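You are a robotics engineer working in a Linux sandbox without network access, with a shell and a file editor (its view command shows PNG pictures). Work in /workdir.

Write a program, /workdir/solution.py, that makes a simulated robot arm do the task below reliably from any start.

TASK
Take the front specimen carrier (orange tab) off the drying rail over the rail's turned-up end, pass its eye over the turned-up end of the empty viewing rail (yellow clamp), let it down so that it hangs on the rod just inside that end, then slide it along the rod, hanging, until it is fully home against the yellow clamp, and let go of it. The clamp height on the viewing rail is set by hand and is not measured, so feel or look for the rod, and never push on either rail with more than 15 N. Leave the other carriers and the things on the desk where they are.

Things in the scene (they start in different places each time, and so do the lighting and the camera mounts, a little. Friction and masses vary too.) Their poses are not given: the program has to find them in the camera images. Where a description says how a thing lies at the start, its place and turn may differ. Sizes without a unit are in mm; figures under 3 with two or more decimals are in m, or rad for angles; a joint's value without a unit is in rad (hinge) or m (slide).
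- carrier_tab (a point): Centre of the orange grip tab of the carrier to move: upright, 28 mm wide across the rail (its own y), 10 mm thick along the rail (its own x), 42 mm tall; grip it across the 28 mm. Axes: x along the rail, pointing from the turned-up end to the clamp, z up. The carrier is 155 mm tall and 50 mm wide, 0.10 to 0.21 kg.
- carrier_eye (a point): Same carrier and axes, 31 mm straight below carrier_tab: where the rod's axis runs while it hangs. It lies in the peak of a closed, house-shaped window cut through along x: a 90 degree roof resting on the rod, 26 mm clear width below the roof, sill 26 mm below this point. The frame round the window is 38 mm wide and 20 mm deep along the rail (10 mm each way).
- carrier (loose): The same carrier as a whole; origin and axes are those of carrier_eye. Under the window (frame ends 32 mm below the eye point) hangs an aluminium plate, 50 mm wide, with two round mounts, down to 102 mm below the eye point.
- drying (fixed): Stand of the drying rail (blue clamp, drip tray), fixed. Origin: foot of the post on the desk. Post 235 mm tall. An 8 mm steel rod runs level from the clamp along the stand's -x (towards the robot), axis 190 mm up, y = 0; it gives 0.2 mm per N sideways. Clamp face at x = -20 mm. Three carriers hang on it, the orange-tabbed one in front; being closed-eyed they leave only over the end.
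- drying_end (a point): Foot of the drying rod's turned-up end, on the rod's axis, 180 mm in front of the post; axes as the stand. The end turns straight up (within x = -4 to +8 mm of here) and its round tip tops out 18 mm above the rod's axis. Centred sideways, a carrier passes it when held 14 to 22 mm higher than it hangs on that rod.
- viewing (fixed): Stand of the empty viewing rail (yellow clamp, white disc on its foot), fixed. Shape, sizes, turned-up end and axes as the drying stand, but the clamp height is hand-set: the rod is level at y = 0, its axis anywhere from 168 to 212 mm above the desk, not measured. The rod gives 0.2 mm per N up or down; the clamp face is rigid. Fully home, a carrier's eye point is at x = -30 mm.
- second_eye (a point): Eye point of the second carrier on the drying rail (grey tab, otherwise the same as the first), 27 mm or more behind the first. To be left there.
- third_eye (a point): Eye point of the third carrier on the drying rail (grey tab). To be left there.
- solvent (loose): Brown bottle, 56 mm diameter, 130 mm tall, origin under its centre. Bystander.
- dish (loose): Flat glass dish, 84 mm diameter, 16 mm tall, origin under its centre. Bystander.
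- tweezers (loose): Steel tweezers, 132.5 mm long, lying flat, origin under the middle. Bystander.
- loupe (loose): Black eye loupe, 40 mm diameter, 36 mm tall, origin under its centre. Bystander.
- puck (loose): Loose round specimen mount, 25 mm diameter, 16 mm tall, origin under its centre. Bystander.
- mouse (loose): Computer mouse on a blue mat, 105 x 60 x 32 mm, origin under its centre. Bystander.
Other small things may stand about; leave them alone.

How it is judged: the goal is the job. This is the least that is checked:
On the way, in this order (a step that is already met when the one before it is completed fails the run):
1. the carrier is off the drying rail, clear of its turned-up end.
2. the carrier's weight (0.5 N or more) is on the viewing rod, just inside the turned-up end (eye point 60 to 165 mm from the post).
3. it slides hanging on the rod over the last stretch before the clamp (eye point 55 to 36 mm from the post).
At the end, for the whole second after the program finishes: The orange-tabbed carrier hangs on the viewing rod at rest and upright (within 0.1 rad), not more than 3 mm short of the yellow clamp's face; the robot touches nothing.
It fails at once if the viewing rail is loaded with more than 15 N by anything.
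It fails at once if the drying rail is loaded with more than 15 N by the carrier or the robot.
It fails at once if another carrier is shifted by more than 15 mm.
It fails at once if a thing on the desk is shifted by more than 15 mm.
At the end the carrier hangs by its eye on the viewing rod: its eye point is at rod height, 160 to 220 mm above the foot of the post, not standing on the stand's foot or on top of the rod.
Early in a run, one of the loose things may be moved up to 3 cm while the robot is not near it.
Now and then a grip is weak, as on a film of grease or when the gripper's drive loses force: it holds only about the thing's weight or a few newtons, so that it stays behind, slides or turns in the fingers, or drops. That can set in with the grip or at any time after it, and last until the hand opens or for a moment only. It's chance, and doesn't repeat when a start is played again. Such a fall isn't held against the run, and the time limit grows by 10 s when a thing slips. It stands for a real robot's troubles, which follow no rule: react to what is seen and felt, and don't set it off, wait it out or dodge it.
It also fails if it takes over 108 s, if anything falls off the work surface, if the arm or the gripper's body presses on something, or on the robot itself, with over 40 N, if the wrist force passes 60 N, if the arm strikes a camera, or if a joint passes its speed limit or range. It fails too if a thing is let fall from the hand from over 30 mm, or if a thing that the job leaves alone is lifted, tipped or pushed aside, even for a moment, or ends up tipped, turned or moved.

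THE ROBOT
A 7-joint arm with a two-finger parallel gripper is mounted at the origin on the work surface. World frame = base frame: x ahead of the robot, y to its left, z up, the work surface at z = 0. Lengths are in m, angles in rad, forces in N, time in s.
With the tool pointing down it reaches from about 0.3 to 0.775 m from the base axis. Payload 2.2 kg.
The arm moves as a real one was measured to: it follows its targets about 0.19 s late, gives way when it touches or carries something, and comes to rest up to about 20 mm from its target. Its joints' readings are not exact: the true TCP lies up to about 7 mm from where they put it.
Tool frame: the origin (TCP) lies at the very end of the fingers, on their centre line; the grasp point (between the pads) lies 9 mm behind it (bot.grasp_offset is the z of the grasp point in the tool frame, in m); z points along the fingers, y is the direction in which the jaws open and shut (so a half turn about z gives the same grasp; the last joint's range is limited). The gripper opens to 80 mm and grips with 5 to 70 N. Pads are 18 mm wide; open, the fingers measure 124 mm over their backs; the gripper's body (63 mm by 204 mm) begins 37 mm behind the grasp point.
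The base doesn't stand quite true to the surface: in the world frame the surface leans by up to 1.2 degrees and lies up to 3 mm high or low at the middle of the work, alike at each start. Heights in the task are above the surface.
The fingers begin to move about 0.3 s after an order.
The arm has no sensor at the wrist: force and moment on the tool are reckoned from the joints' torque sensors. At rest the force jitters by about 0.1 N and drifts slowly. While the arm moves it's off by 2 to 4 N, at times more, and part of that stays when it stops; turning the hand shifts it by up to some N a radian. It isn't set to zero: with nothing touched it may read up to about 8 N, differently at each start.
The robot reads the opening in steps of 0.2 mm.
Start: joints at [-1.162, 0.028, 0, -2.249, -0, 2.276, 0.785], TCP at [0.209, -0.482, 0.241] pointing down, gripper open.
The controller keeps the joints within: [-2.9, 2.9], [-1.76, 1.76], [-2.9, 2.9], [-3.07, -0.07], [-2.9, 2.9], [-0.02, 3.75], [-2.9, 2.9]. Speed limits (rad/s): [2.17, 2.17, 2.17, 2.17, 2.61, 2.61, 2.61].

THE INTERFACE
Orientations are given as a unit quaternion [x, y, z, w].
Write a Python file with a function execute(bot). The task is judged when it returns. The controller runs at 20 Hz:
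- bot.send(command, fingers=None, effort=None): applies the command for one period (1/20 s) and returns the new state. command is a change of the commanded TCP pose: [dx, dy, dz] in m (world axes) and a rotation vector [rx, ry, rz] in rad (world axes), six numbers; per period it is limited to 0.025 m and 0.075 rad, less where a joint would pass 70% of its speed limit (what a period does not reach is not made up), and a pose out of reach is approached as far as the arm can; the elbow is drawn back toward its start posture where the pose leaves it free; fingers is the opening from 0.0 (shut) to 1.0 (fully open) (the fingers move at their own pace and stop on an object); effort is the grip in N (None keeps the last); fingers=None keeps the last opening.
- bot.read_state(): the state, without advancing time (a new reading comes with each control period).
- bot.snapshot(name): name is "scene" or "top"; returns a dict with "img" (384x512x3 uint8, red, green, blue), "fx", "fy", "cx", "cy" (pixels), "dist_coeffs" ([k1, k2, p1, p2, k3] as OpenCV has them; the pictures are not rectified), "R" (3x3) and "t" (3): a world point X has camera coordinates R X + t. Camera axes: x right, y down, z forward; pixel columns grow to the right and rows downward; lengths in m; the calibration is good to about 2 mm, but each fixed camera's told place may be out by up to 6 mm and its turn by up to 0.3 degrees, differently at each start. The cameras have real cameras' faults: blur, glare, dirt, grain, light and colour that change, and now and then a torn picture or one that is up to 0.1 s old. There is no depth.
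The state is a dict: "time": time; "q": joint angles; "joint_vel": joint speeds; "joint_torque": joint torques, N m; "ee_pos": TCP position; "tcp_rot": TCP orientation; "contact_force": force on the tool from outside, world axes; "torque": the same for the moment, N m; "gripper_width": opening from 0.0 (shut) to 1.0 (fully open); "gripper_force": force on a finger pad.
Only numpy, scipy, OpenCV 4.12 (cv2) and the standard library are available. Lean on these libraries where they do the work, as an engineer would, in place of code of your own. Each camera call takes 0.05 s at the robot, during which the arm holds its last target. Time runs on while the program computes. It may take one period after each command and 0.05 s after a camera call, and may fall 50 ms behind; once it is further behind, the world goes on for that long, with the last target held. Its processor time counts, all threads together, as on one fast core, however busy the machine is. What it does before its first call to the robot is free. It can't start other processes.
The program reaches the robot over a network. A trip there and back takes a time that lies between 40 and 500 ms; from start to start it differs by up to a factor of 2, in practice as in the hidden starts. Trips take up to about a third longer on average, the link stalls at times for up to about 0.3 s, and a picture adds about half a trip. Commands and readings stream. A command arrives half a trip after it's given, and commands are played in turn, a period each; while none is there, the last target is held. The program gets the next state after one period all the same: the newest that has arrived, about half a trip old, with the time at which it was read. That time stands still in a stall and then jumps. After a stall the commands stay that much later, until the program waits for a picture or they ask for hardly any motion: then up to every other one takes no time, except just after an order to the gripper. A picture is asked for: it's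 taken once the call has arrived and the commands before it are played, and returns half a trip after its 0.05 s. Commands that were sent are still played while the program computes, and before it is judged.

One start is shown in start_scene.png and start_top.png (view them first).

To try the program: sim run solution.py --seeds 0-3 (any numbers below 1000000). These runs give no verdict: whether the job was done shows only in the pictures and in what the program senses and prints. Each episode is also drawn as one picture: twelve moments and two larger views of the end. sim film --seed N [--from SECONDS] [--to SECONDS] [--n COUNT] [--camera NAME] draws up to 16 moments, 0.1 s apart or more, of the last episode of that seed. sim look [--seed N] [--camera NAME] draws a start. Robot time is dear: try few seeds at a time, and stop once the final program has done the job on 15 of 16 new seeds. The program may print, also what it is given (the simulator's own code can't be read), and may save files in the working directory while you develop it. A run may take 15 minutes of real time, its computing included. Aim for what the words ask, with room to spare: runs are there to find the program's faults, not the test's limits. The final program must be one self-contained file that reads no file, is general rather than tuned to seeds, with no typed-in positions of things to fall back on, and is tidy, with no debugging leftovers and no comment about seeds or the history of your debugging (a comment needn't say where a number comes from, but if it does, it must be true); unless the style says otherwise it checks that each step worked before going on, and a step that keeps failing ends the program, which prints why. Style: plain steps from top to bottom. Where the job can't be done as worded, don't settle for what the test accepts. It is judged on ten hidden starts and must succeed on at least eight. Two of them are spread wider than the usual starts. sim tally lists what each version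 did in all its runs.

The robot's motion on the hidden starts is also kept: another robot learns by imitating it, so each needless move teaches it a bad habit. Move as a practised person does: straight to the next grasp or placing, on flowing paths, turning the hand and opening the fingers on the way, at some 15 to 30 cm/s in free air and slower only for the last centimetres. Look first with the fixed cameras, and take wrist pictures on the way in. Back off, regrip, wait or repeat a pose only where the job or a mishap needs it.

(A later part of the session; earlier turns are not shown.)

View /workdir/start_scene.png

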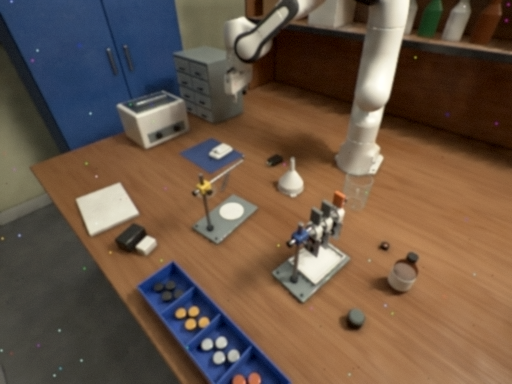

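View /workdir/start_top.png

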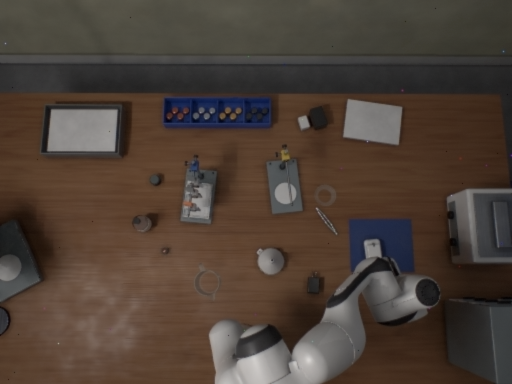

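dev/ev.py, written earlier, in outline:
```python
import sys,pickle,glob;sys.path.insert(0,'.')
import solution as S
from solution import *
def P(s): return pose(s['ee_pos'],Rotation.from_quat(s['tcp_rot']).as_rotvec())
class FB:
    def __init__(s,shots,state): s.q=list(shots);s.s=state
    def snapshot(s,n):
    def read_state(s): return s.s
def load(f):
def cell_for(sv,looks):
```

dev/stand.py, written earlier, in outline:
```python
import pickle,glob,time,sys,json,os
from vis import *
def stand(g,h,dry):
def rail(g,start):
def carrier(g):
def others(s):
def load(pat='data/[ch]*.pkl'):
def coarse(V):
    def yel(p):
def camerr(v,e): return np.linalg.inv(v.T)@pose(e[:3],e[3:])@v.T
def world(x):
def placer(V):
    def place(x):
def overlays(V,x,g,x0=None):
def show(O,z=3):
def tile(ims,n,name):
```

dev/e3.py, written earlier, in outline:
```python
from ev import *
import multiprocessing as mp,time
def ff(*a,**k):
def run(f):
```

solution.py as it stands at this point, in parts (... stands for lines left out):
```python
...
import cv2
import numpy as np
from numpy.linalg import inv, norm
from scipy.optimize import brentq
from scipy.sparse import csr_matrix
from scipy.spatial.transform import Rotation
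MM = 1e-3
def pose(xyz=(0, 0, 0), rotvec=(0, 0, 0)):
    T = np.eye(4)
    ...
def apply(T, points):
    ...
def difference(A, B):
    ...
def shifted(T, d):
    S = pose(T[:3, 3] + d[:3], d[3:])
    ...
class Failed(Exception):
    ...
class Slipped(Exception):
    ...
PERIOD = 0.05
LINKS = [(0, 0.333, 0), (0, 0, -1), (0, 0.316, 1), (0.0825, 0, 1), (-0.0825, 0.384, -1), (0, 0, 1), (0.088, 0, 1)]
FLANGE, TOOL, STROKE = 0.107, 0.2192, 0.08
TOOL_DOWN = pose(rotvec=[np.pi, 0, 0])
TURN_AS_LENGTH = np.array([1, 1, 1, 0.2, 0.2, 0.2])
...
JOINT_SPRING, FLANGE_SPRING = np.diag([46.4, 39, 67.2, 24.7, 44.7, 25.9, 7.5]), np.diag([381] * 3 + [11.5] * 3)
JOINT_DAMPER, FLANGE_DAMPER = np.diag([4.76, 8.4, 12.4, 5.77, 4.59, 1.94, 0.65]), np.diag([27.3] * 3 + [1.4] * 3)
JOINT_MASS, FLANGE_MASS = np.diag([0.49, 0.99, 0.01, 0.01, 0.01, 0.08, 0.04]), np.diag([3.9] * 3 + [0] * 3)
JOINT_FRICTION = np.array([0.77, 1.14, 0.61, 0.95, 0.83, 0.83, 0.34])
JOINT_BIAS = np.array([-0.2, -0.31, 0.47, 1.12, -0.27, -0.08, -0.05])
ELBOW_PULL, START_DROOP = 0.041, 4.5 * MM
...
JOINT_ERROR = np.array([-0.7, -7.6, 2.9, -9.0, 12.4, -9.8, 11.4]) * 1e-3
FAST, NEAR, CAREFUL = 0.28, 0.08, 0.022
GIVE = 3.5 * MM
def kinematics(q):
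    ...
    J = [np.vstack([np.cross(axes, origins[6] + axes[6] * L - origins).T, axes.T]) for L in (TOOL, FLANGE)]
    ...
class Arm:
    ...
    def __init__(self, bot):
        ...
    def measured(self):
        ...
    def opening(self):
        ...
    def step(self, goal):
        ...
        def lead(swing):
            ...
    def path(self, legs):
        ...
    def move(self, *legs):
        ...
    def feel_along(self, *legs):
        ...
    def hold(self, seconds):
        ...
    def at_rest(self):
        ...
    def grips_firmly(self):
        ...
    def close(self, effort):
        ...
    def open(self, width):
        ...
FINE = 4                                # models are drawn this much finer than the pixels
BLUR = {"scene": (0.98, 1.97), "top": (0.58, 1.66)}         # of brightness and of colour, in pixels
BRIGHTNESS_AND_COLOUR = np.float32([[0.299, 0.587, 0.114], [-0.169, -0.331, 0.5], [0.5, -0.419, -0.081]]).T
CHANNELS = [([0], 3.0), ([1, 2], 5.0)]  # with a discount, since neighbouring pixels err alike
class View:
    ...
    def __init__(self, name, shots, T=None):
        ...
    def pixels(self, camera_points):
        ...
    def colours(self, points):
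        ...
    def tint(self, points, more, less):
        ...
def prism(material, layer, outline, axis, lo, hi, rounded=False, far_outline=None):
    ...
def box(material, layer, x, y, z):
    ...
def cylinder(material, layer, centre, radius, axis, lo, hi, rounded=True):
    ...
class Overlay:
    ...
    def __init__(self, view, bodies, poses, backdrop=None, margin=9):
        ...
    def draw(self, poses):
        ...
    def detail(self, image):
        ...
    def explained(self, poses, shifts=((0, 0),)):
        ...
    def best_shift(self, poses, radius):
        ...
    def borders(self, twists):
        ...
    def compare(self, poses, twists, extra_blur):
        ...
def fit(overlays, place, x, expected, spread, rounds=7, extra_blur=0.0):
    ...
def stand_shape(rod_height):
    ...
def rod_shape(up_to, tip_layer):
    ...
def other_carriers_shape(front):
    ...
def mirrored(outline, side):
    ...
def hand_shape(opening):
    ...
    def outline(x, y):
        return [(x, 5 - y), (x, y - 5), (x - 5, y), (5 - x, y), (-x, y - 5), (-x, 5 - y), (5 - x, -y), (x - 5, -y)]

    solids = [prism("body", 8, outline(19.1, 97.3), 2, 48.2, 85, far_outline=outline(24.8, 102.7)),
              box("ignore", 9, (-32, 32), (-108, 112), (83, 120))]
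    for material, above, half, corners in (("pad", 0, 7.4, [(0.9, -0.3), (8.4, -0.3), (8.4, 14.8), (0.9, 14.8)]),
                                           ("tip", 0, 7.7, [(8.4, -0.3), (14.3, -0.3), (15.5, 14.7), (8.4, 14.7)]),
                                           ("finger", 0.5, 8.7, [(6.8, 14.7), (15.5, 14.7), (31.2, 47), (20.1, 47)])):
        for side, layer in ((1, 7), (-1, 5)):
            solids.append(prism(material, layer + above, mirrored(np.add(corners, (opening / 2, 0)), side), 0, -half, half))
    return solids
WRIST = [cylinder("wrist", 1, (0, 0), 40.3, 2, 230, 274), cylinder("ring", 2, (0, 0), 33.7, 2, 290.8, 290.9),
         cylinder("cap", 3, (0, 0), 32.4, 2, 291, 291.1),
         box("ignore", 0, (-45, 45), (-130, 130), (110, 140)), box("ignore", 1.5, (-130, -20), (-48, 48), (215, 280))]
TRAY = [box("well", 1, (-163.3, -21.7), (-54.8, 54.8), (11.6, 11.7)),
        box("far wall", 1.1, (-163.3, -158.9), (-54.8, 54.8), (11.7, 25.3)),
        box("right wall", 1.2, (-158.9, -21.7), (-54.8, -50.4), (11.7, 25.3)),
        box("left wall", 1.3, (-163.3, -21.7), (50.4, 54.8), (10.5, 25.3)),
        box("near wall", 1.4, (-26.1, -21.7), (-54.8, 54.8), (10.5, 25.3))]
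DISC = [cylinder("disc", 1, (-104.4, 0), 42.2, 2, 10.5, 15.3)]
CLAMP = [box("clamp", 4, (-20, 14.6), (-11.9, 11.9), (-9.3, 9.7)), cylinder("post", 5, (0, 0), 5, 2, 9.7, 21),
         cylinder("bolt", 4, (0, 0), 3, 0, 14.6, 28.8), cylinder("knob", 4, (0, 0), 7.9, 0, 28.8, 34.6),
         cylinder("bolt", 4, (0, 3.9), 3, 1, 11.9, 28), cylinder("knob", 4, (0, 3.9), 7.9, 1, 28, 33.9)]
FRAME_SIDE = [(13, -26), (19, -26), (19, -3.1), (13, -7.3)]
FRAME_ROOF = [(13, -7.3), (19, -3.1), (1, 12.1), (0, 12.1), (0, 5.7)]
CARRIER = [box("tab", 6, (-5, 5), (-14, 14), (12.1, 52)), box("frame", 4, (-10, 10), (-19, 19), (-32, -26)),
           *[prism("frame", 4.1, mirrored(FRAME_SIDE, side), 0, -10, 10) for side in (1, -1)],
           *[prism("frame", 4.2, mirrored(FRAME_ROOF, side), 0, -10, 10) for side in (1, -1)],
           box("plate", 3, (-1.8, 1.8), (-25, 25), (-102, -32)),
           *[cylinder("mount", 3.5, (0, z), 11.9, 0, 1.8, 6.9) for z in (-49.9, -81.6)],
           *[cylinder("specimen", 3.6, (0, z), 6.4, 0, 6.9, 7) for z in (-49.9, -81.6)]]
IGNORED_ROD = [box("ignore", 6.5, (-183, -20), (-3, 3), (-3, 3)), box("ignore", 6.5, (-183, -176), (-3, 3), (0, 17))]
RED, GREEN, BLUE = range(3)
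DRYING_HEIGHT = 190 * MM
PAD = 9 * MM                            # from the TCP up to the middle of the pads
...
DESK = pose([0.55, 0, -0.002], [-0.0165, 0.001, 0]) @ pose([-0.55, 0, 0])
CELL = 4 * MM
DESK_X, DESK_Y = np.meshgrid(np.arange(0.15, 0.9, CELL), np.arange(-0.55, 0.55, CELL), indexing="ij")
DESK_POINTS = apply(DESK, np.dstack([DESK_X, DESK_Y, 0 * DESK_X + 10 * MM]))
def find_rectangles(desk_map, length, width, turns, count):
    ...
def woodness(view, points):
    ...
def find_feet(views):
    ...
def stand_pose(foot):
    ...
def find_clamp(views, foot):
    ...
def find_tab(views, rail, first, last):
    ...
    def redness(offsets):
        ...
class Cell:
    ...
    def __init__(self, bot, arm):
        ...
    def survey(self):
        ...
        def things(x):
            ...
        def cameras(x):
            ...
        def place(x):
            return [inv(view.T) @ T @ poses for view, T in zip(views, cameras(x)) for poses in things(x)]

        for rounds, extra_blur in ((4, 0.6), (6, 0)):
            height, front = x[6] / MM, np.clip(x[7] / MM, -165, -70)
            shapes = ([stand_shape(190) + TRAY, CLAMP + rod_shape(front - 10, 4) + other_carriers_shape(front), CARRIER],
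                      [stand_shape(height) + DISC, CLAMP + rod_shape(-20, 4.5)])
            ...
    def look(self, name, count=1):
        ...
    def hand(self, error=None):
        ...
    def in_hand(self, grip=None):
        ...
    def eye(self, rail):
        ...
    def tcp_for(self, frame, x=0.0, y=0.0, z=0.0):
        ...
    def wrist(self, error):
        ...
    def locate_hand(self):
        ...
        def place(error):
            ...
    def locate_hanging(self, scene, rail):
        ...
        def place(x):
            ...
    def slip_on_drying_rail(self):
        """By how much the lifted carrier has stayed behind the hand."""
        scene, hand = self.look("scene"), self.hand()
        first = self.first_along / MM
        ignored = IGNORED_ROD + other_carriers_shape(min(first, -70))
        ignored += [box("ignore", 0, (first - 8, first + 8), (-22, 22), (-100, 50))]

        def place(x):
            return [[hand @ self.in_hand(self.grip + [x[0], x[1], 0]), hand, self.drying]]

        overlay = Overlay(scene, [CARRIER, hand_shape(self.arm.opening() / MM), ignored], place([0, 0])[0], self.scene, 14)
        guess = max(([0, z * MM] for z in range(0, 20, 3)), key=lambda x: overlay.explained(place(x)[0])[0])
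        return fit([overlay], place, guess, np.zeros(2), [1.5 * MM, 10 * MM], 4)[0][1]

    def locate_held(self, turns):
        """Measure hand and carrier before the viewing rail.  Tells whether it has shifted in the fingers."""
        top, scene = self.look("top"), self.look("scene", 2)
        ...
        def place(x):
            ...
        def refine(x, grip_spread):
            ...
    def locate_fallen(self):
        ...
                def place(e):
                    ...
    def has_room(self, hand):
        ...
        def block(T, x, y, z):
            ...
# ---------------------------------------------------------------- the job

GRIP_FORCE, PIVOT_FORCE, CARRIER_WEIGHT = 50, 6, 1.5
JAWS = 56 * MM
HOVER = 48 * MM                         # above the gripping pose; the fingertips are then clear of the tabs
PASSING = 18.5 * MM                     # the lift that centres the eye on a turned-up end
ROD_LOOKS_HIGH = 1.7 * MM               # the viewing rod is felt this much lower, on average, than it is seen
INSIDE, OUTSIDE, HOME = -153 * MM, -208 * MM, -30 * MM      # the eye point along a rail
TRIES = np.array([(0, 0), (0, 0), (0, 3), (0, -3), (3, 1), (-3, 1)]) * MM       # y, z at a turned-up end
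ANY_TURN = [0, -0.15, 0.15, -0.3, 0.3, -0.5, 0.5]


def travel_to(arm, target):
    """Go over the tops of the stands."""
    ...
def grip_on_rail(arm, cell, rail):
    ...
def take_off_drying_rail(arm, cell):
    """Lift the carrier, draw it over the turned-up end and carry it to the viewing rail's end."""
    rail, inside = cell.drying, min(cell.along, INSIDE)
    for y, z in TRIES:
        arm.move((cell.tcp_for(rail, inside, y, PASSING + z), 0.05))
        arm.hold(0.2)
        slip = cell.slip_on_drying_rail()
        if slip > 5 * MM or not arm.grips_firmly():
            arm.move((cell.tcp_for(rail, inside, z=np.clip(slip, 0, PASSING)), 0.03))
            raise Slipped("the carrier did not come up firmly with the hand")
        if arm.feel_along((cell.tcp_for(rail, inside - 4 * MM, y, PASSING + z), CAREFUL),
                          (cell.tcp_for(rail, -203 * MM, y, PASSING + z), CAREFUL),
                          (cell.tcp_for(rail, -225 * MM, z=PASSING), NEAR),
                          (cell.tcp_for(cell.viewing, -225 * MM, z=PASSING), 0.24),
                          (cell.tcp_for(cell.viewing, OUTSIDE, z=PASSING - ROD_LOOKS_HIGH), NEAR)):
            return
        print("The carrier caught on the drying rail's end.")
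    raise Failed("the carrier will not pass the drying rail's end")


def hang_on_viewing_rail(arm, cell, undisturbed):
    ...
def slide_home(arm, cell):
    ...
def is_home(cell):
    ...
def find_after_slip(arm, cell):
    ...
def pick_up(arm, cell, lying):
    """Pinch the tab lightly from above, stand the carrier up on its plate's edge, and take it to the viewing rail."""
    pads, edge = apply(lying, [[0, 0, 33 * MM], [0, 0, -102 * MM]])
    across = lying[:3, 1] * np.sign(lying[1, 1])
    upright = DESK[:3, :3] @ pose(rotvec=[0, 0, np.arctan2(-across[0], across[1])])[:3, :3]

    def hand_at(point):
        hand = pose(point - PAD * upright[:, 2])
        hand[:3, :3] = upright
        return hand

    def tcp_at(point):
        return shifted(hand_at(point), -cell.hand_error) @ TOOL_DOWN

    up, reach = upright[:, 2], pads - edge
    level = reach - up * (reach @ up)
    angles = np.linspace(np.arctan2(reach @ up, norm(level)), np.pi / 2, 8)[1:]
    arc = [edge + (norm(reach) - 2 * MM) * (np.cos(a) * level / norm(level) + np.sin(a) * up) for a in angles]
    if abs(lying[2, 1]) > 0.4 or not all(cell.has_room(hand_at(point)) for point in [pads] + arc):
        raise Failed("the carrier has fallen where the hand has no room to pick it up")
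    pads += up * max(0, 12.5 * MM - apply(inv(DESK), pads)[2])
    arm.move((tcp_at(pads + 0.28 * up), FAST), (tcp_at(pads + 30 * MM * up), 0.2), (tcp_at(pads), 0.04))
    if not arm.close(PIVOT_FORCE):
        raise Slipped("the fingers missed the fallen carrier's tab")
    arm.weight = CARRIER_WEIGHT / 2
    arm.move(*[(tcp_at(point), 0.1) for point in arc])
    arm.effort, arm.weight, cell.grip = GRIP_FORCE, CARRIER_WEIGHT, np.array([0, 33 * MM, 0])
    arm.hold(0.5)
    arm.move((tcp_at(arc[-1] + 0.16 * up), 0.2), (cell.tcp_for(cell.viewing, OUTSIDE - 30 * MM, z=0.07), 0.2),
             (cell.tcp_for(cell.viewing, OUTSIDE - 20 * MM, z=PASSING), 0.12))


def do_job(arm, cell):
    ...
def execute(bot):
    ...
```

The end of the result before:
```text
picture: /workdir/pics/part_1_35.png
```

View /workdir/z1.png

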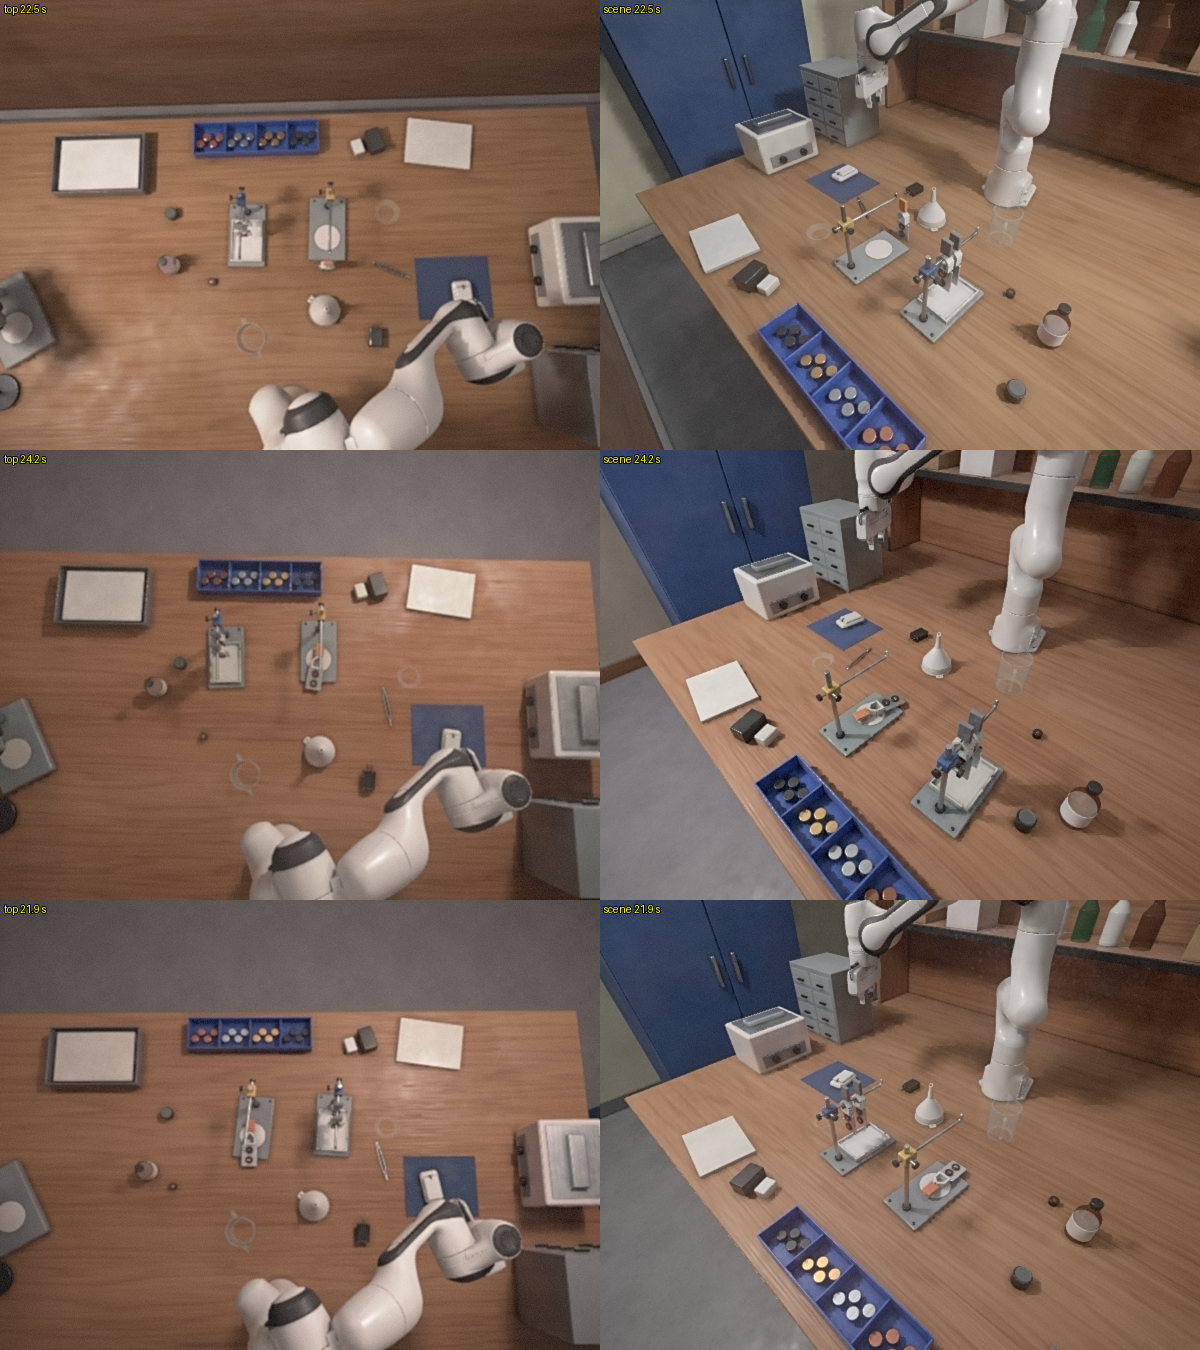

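```bash
cd /workdir; cat > dev/e6.py <<'E'
from ev import *
from stand import tile
d=pickle.load(open('data/cap00.pkl','rb'));V=[View(k,d[k]) for k in('scene','top')]
print(cv2.convertPointsFromHomogeneous(cv2.triangulatePoints(*[np.array([[v.f[0],0,v.c[0]],[0,v.f[1],v.c[1]],[0,0,1]])@v.T[:3] for v in V],np.array([296.3,149.]),np.array([274.4,257.6])).T)*1e3)
X,Y=np.meshgrid(np.arange(.8,.1,-.002),np.arange(.55,-.45,-.002),indexing='ij');ims=[]
for f in sorted(glob.glob('data/[dgrs]*.pkl')):
    d=pickle.load(open(f,'rb'));v=View('top',[d['shots'][1][1]] if 'shots' in d else d['top']);im=v.colours(np.dstack([X,Y,0*X+.06]));ims.append(im/np.median(im,(0,1))*100)
im=np.hstack([np.mean(ims,0),np.max(ims,0)*.8])
for x in(.3,.4): cv2.line(im,(0,int((.8-x)/.002)),(1000,int((.8-x)/.002)),(255,0,0))
tile([cv2.resize(im,None,fx=1.8,fy=1.8)],1,'z1.png')
E
python3 dev/e6.py
```

View /workdir/z1.png

```text
[[[ 298.13 -110.1   131.86]]]
```

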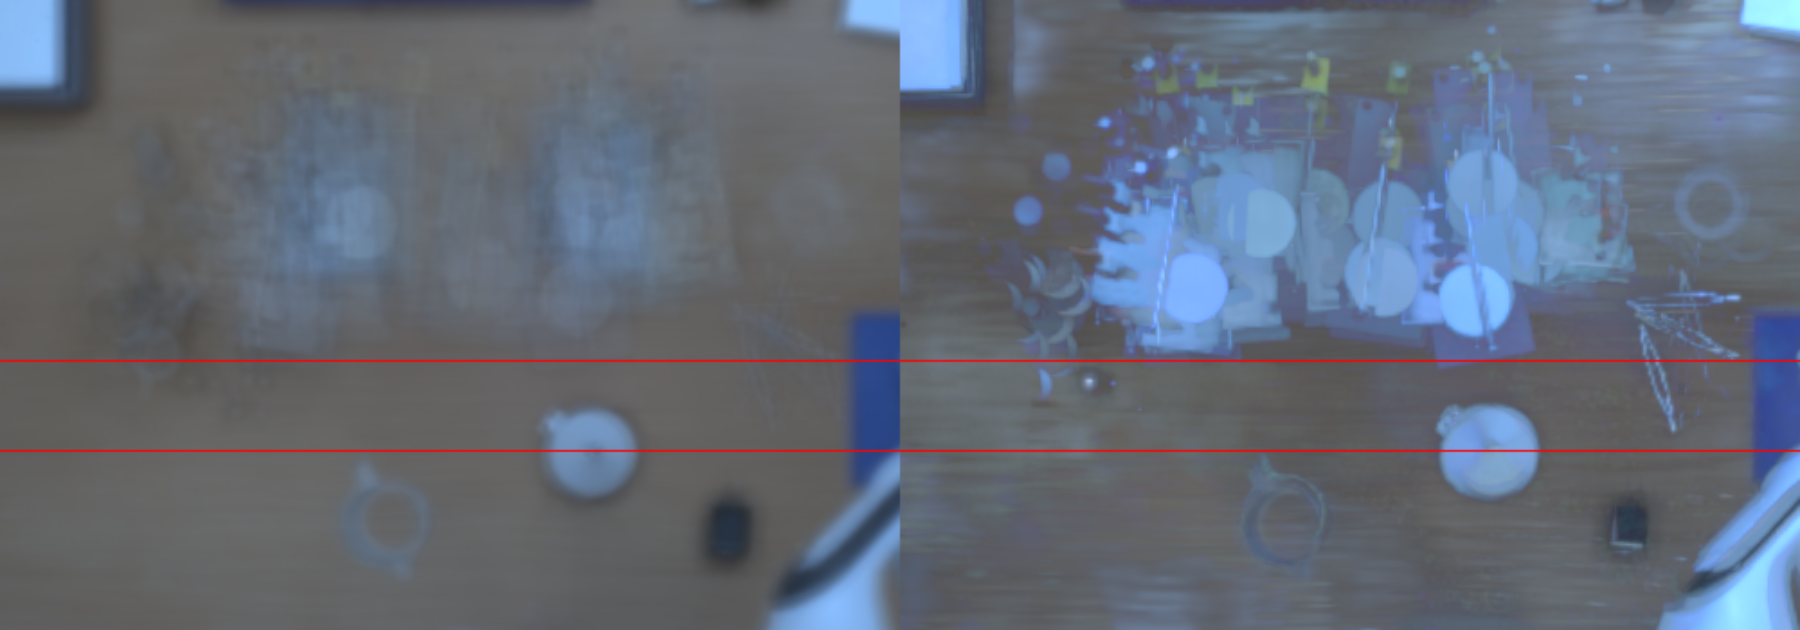

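```bash
cd /workdir; python3 - <<'E'
s=open('solution.py').read()
def rep(a,b):
    global s
    assert s.count(a)>=1,a
    s=s.replace(a,b)
rep('''                          (cell.tcp_for(rail, -225 * MM, z=PASSING), NEAR),
                          (cell.tcp_for(cell.viewing, -225 * MM, z=PASSING), 0.24),
''','''                          (cell.tcp_for(rail, CLEAR, 0, PASSING), NEAR),
                          (cell.tcp_for(rail, CLEAR, aside, PASSING), 0.24),
                          (cell.tcp_for(cell.viewing, CLEAR, -aside, PASSING), 0.24),
                          (cell.tcp_for(cell.viewing, CLEAR, 0, PASSING), 0.24),
''')
rep('''min(cell.along, INSIDE)
''','''min(cell.along, INSIDE)
    aside = 45 * MM * np.sign((inv(rail) @ cell.viewing)[1, 3])
''')
rep("INSIDE, OUTSIDE, HOME = -153 * MM, -208 * MM, -30 * MM      # the eye point along a rail","CLEAR, OUTSIDE, INSIDE, HOME = -222 * MM, -208 * MM, -153 * MM, -30 * MM        # the eye point along a rail")
rep("OUTSIDE - 30 * MM, z=0.07","CLEAR, z=0.07");rep("OUTSIDE - 20 * MM, z=PASSING","CLEAR - 10 * MM, z=PASSING")
open('solution.py','w').write(s)
E
cat > dev/e7.py <<'E'
from e3 import *
from stand import tile
def run(f):
    d=pickle.load(open(f,'rb'))
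    sv=[(n,x) for n,x,_,_ in d['shots'][:5]] if 'shots' in d else [('scene',x) for x in d['scene']]+[('top',x) for x in d['top']]
    st=pickle.load(open('data/cap00.pkl','rb'))['state'];b=FB(sv,st);c=Cell(b,Arm(b));ok=c.survey();x,m=FIT[-1]
    worst=(0,)
    if 'shots' in d:
        G={}
        for n,s,_,k in d['shots']: G.setdefault((n,k),[]).append(s['img'].astype(np.float32))
        for k,L in G.items():
            for a,b in zip(L,L[1:]):
                e=abs(cv2.GaussianBlur(a/a.mean()-b/b.mean(),(0,0),2)).mean((1,2))
                if e.max()>worst[0]: worst=(e.max(),np.hstack([a,b]),k)
    return f,ok,x,m,worst
with mp.Pool(4) as p: R=p.map(run,sorted(glob.glob('data/[cdghrs]*.pkl')))
print(len(R),all(r[1] for r in R),max(r[3].max() for r in R));X=np.array([r[2] for r in R])*1e3;print(X.min(0),X.max(0),sep='\n')
W=sorted([r[4] for r in R],key=lambda w:-w[0])[:4];print([(w[0],w[2]) for w in W]);tile([w[1] for w in W],2,'z1.png')
E
export OMP_NUM_THREADS=1 OPENBLAS_NUM_THREADS=1; python3 dev/e7.py
```

View /workdir/z1.png

```bash
cd /workdir; sed -n 45,185p solution.py; awk 'length>120{print FILENAME": "FNR": "length}' solution.py; wc -l solution.py
```

```text
36 True 0.25251454
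[ 578.37 -226.72 -179.94  579.67 -189.89 -165.75  168.69 -148.19   -2.78   -4.95   -3.99   -4.15   -3.6    -3.35   -2.65   -3.45   -6.76   -4.79   -4.43   -3.87]
[ 703.73  277.56  198.96  705.89  266.47  194.16  213.13 -124.73    3.33    5.47    3.94    6.74    3.76    3.7     4.21    3.4     4.08    1.86    6.08    4.17]
[(np.float32(0.30098093), ('scene', 77)), (np.float32(0.29781342), ('scene', 0)), (np.float32(0.10620003), ('scene', 897)), (np.float32(0.0864836), ('scene', 0))]
```

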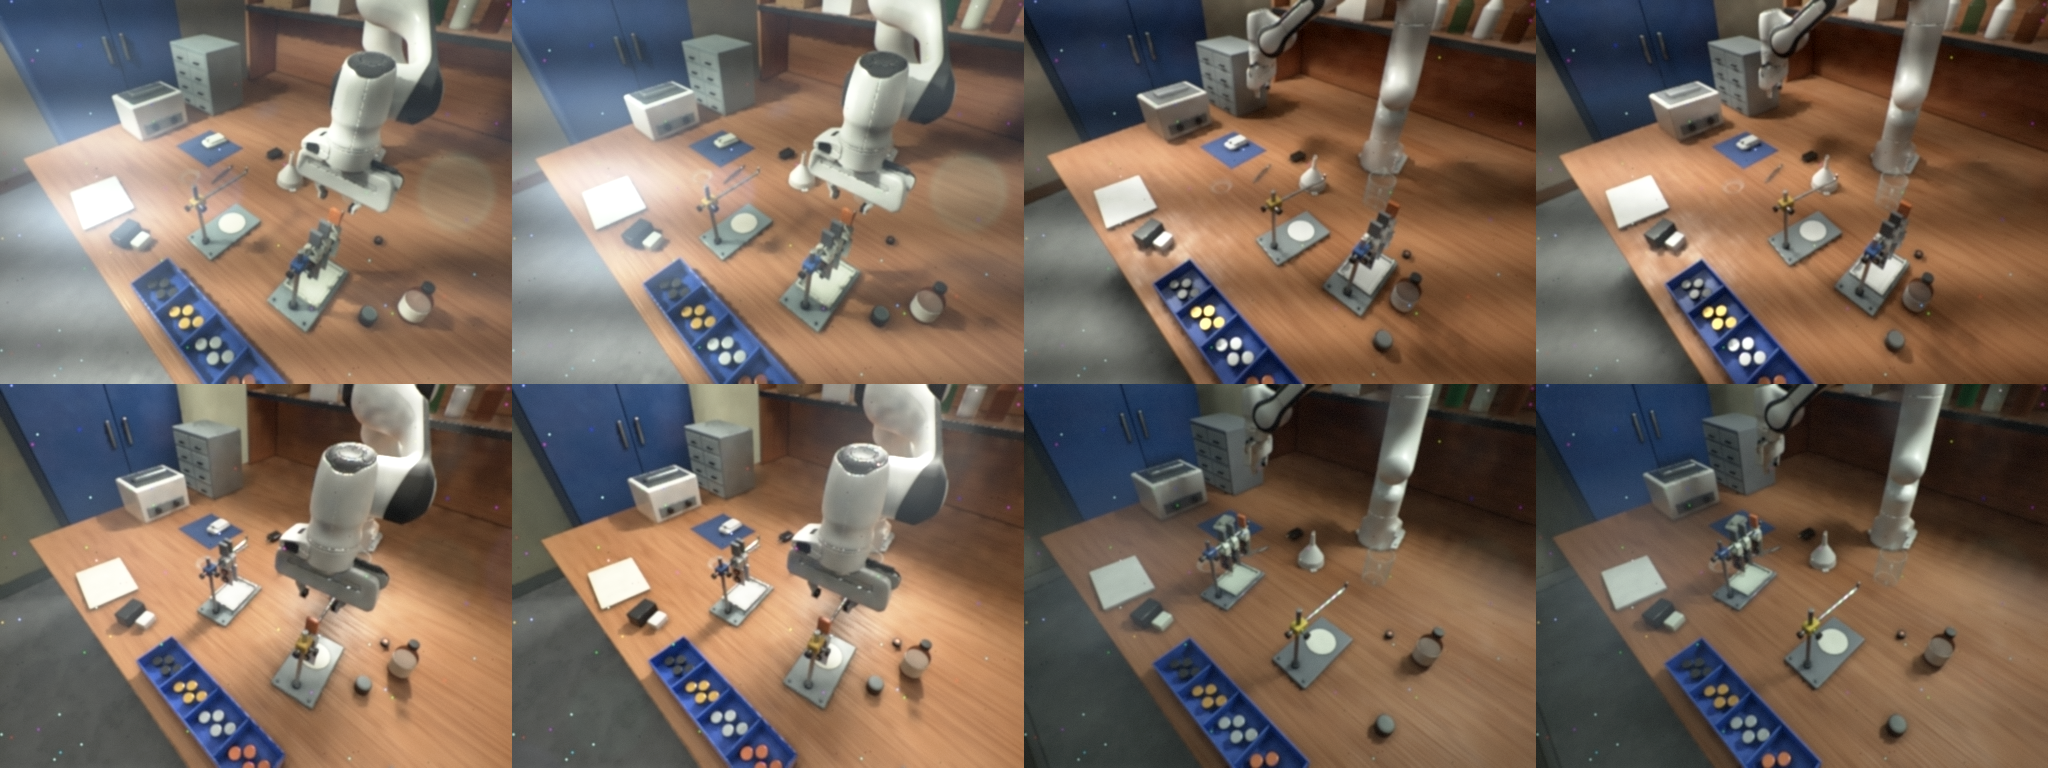

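```text


class Slipped(Exception):
    """The carrier is no longer held as it should be."""


# ---------------------------------------------------------------- the arm

PERIOD = 0.05
LINKS = [(0, 0.333, 0), (0, 0, -1), (0, 0.316, 1), (0.0825, 0, 1), (-0.0825, 0.384, -1), (0, 0, 1), (0.088, 0, 1)]
FLANGE, TOOL, STROKE = 0.107, 0.2192, 0.08
TOOL_DOWN = pose(rotvec=[np.pi, 0, 0])
TURN_AS_LENGTH = np.array([1, 1, 1, 0.2, 0.2, 0.2])

# The arm's response, fitted to logged motions in free air.
JOINT_SPRING, FLANGE_SPRING = np.diag([46.4, 39, 67.2, 24.7, 44.7, 25.9, 7.5]), np.diag([381] * 3 + [11.5] * 3)
JOINT_DAMPER, FLANGE_DAMPER = np.diag([4.76, 8.4, 12.4, 5.77, 4.59, 1.94, 0.65]), np.diag([27.3] * 3 + [1.4] * 3)
JOINT_MASS, FLANGE_MASS = np.diag([0.49, 0.99, 0.01, 0.01, 0.01, 0.08, 0.04]), np.diag([3.9] * 3 + [0] * 3)
JOINT_FRICTION = np.array([0.77, 1.14, 0.61, 0.95, 0.83, 0.83, 0.34])
JOINT_BIAS = np.array([-0.2, -0.31, 0.47, 1.12, -0.27, -0.08, -0.05])
ELBOW_PULL, START_DROOP = 0.041, 4.5 * MM
# The joints' true angles less their readings, fitted to pictures of the hand.
JOINT_ERROR = np.array([-0.7, -7.6, 2.9, -9.0, 12.4, -9.8, 11.4]) * 1e-3

FAST, NEAR, CAREFUL = 0.28, 0.08, 0.022
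GIVE = 3.5 * MM


def kinematics(q):
    """TCP pose, and the Jacobians at the TCP and at the flange."""
    T, axes, origins = np.eye(4), np.zeros((7, 3)), np.zeros((7, 3))
    for i, (a, d, sa) in enumerate(LINKS):
        c, s, ca = np.cos(q[i]), np.sin(q[i]), 1 - abs(sa)
        T = T @ [[c, -s, 0, a], [s * ca, c * ca, -sa, -d * sa], [s * sa, c * sa, ca, d * ca], [0, 0, 0, 1]]
        axes[i], origins[i] = T[:3, 2], T[:3, 3]
    J = [np.vstack([np.cross(axes, origins[6] + axes[6] * L - origins).T, axes.T]) for L in (TOOL, FLANGE)]
    return T @ pose([0, 0, TOOL], [0, 0, -np.pi / 4]), *J


class Arm:
    """Follows TCP paths closely, by commanding a pose that leads the springy, sticky joints."""

    def __init__(self, bot):
        self.bot, self.state = bot, bot.read_state()
        self.q = self.q_command = np.array(self.state["q"])
        self.dq, self.sliding = np.zeros(7), np.zeros(7)
        self.goal = self.measured()
        self.command = pose([0, 0, -START_DROOP]) @ kinematics(self.q)[0]
        self.planned = [self.goal] * 8
        self.sag = np.zeros(6)          # the model's error, learned while nothing is touched
        self.give = np.zeros(6)         # how far the arm is pushed off its path
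        self.weight, self.fresh = 0.0, True
        self.fingers = self.effort = None
        self.holding = False

    def measured(self):
        return kinematics(self.state["q"] + JOINT_ERROR)[0]

    def opening(self):
        return self.state["gripper_width"] * STROKE

    def step(self, goal):
        """One period towards goal.  Errors are not fed back here, so that contacts stay soft."""
        self.goal = goal
        T, J, Jf = kinematics(self.q + JOINT_ERROR)
        compliance = inv(JOINT_SPRING + Jf.T @ FLANGE_SPRING @ Jf)
        damper, mass = JOINT_DAMPER + Jf.T @ FLANGE_DAMPER @ Jf, JOINT_MASS + Jf.T @ FLANGE_MASS @ Jf
        needed = np.linalg.pinv(J) @ difference(shifted(goal, -self.sag), T)
        elbow = np.linalg.svd(J)[2][6]
        elbow_target = elbow @ self.q_command - ELBOW_PULL * self.q_command[2] * elbow[2]

        def lead(swing):
            dq = needed + swing * elbow
            sliding = np.clip(self.sliding + np.clip(dq / 0.0006, -0.7, 0.7), -1, 1)
            torque = 0.7 * mass @ (dq - self.dq) / PERIOD ** 2 + damper @ dq / PERIOD
            torque += JOINT_FRICTION * sliding - JOINT_BIAS + J[2] * self.weight
            return dq, self.q + dq, sliding, self.q + dq + compliance @ torque

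        # The controller chooses the elbow, so plan with the swing that it will cause.
        swing = brentq(lambda s: elbow @ lead(s)[3] - elbow_target, -0.5, 0.5, xtol=1e-6)
        self.dq, self.q, self.sliding, self.q_command = lead(swing)
        change = difference(kinematics(self.q_command)[0], self.command)
        change /= max(1, norm(change[:3]) / 0.024, norm(change[3:]) / 0.072)
        self.command = shifted(self.command, change)
        before, self.state = self.state["time"], self.bot.send(change, self.fingers, self.effort)
        self.fresh = self.state["time"] > before

        # Readings come late, so compare them with the nearest of the recent poses.
        self.planned = self.planned[1:] + [kinematics(self.q + JOINT_ERROR)[0]]
        if self.fresh:
            now = self.measured()
            self.give = min((difference(now, P) - self.sag for P in self.planned[:6]), key=lambda e: norm(e[:3]))
        if self.holding and self.opening() < 20 * MM:
            raise Slipped("the carrier has left the fingers")

    def path(self, legs):
        """Poses a period apart along (pose, speed) legs, with corners and changes of speed rounded."""
        knots = np.array([np.zeros(6)] + [difference(P, self.goal) for P, _ in legs])
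        speeds = np.array([speed for _, speed in legs])
        lengths = norm(np.diff(knots, axis=0) * TURN_AS_LENGTH, axis=1)
        times = np.r_[0, np.cumsum(lengths / speeds + 1e-6)]
        window = np.hanning(round((0.45 + 1.8 * speeds.max()) / PERIOD))[1:-1]
        t = np.arange(1 - len(window), times[-1] / PERIOD + len(window)) * PERIOD
        smooth = [np.convolve(np.interp(t, times, k), window / window.sum(), "valid") for k in knots.T]
        return [shifted(self.goal, d) for d in np.transpose(smooth)[1:]]

    def move(self, *legs):
        for P in self.path(legs):
            self.step(P)

    def feel_along(self, *legs):
        """Move, but stop and return False if something is in the way of a careful leg."""
        for P in self.path(legs):
            careful = norm(difference(P, self.goal)[:3]) < 1.1 * CAREFUL * PERIOD
            fast_before = norm(difference(self.planned[0], self.planned[3])[:3]) > 6 * CAREFUL * PERIOD
            self.step(P)
            waited = 0
            while careful and not fast_before and (not self.fresh or norm(self.give[:3]) > GIVE):
                self.step(P)
                waited += self.fresh
                if waited > 10:
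                    return False
        return True

    def hold(self, seconds):
        for _ in range(round(seconds / PERIOD)):
            self.step(self.goal)

    def at_rest(self):
        """Read the state after a wait in free air, and take what is left of the way as the model's error."""
        self.state = self.bot.read_state()
        self.sag = difference(self.measured(), self.planned[-1])
        self.goal, self.give = self.measured(), np.zeros(6)

    def grips_firmly(self):
        return self.state["gripper_force"] > 0.5 * self.effort and self.opening() < 31 * MM

    def close(self, effort):
        """Close the fingers and tell whether they hold something as wide as the tab."""
        self.fingers, self.effort = 0.0, effort
        for _ in range(30):
solution.py: 450: 124
solution.py: 575: 121
solution.py: 660: 123
930 solution.py
```

```bash
cd /workdir; python3 - <<'E'
s=open('solution.py').read()
def rep(a,b):
    global s
    assert s.count(a)>=1,a
    s=s.replace(a,b)
rep('''        """Move, but stop and return False if something is in the way of a careful leg."""
        for P in self.path(legs):
            careful = norm(difference(P, self.goal)[:3]) < 1.1 * CAREFUL * PERIOD
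            fast_before = norm(difference(self.planned[0], self.planned[3])[:3]) > 6 * CAREFUL * PERIOD
''','''        """Move, but stop and return False if something is in the way of the first, careful legs."""
        careful = True
        for P in self.path(legs):
            careful &= norm(difference(P, self.goal)[:3]) < 1.1 * CAREFUL * PERIOD
''')
rep("careful and not fast_before and (","careful and (")
rep("FAST, NEAR, CAREFUL = 0.28, 0.08, 0.022\nGIVE = 3.5 * MM\n","FAST, NEAR, CAREFUL = 0.28, 0.08, 0.022     # m/s\nGIVE = 3.5 * MM                             # being pushed this far off the path takes about 2.5 N\n")
rep("# The arm's response, fitted to logged motions in free air.","# The arm's response, fitted to logged motions in free air and scaled to its stiffness in contact.")
rep('''            solids.append(prism(material, layer + above, mirrored(np.add(corners, (opening / 2, 0)), side), 0, -half, half))
''','''            section = mirrored(np.add(corners, (opening / 2, 0)), side)
            solids.append(prism(material, layer + above, section, 0, -half, half))
''')
rep('''            shapes = ([stand_shape(190) + TRAY, CLAMP + rod_shape(front - 10, 4) + other_carriers_shape(front), CARRIER],
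''','''            loaded_rail = CLAMP + rod_shape(front - 10, 4) + other_carriers_shape(front)
            shapes = ([stand_shape(DRYING_HEIGHT / MM) + TRAY, loaded_rail, CARRIER],
''')
rep('''        overlay = Overlay(scene, [CARRIER, hand_shape(self.arm.opening() / MM), ignored], place([0, 0])[0], self.scene, 14)
''','''        shapes = [CARRIER, hand_shape(self.arm.opening() / MM), ignored]
        overlay = Overlay(scene, shapes, place([0, 0])[0], self.scene, 14)
''')
open('solution.py','w').write(s)
E
cat solution.py dev/wrap.py > dev/run.py
cat dev/run.py - > dev/rund.py <<'E'
_TAG='d';_D=dict(t=None)
_take=take_off_drying_rail
def take_off_drying_rail(arm,cell):
    _D.update(cell=cell);_take(arm,cell)
def _send(s,c,f=None,e=None):
    if 'cell' in _D and _D['t'] is None and _D['cell'].eye(_D['cell'].drying)[0]<-.1575: _D['t']=0
    if _D['t'] is not None:
        _D['t']+=1
        if _D['t']<14: f=.42
    return s.b.send(c,f,e)
_Bot.send=_send
E
cat dev/run.py - > dev/runb.py <<'E'
_TAG='d';TRIES=np.array([(0,9),(0,-10),(9,0),(0,0),(0,0)])*MM
E
sim run dev/rund.py --seeds 26; sim run dev/runb.py --seeds 27
```

```text
seed 26: ran (19.25 s, 1.71 s of it while the program computed)
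  peaks (forces smoothed over 0.04 s; joint_speed as a share of its limit): {'wrist_N': 2.69, 'joint_speed': 0.23}
  printed:
      0.0 survey True [632.57  67.55 186.83] [ 651.7  -186.84  184.22] [-144.91  183.21] [0.14 0.17 0.08 0.07]
      6.1 locate_hand [-0.35  1.27  0.86] [0.43 0.41]
      6.1 locate_hanging -145.0 0.01 [0.19]
      9.4 slip_on_drying_rail 1.6 [-1.25 29.06  0.  ]
    Slip: the carrier has left the fingers.
      17.1 locate_fallen [[ 0.15  0.84 -0.53  0.23]
     [-0.37  0.54  0.75 -0.47]
     [ 0.92  0.08  0.39  0.02]
     [ 0.    0.    0.    1.  ]]
    Stopped: the carrier has fallen where the hand has no room to pick it up.
      id 5564 weak steps 4
seed 26 drawn, picture: /workdir/pics/film_50_26.png
1 run
seed 27: ran (49.8 s, 2.89 s of it while the program computed)
  peaks (forces smoothed over 0.04 s; joint_speed as a share of its limit): {'wrist_N': 7.45, 'joint_speed': 0.26}
  printed:
      0.0 survey True [674.11 204.46 184.53] [680.66 -74.83 187.98] [-128.02  188.85] [0.12 0.08 0.12 0.1 ]
      6.6 locate_hand [2.72 2.   1.17] [0.16 0.3 ]
      6.6 locate_hanging -127.5 0.00 [0.19]
      10.3 slip_on_drying_rail -0.4 [-1.59 29.54  0.  ]
    The carrier caught on the drying rail's end.
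      13.2 slip_on_drying_rail 0.1 [-1.59 29.54  0.  ]
    The carrier caught on the drying rail's end.
      16.9 slip_on_drying_rail -0.3 [-1.59 29.54  0.  ]
      22.5 locate_held False [3.63 4.18 1.58] [-0.02 27.92  2.21] [0.03 0.27]
    The carrier caught on the viewing rail's end.
      27.5 locate_held False [3.83 4.14 1.83] [ 0.56 29.16  7.17] [0.02 0.41]
    The carrier caught on the viewing rail's end.
      32.8 locate_held False [3.62 3.92 1.15] [ 0.61 28.74 10.16] [0.03 0.35]
    The carrier caught on the viewing rail's end.
      37.8 locate_held False [3.6  3.98 1.62] [-0.16 28.19  1.49] [0.03 0.38]
      hung [-152.06    0.47   -3.16] [0.89 0.7  4.34]
      home [-26.98   0.49  -0.04]
      48.3 locate_hanging -29.6 0.02 [0.08]
    Done: the carrier hangs against the yellow clamp.
      id 1796 weak steps 1
seed 27 drawn, picture: /workdir/pics/film_51_27.png
1 run
```

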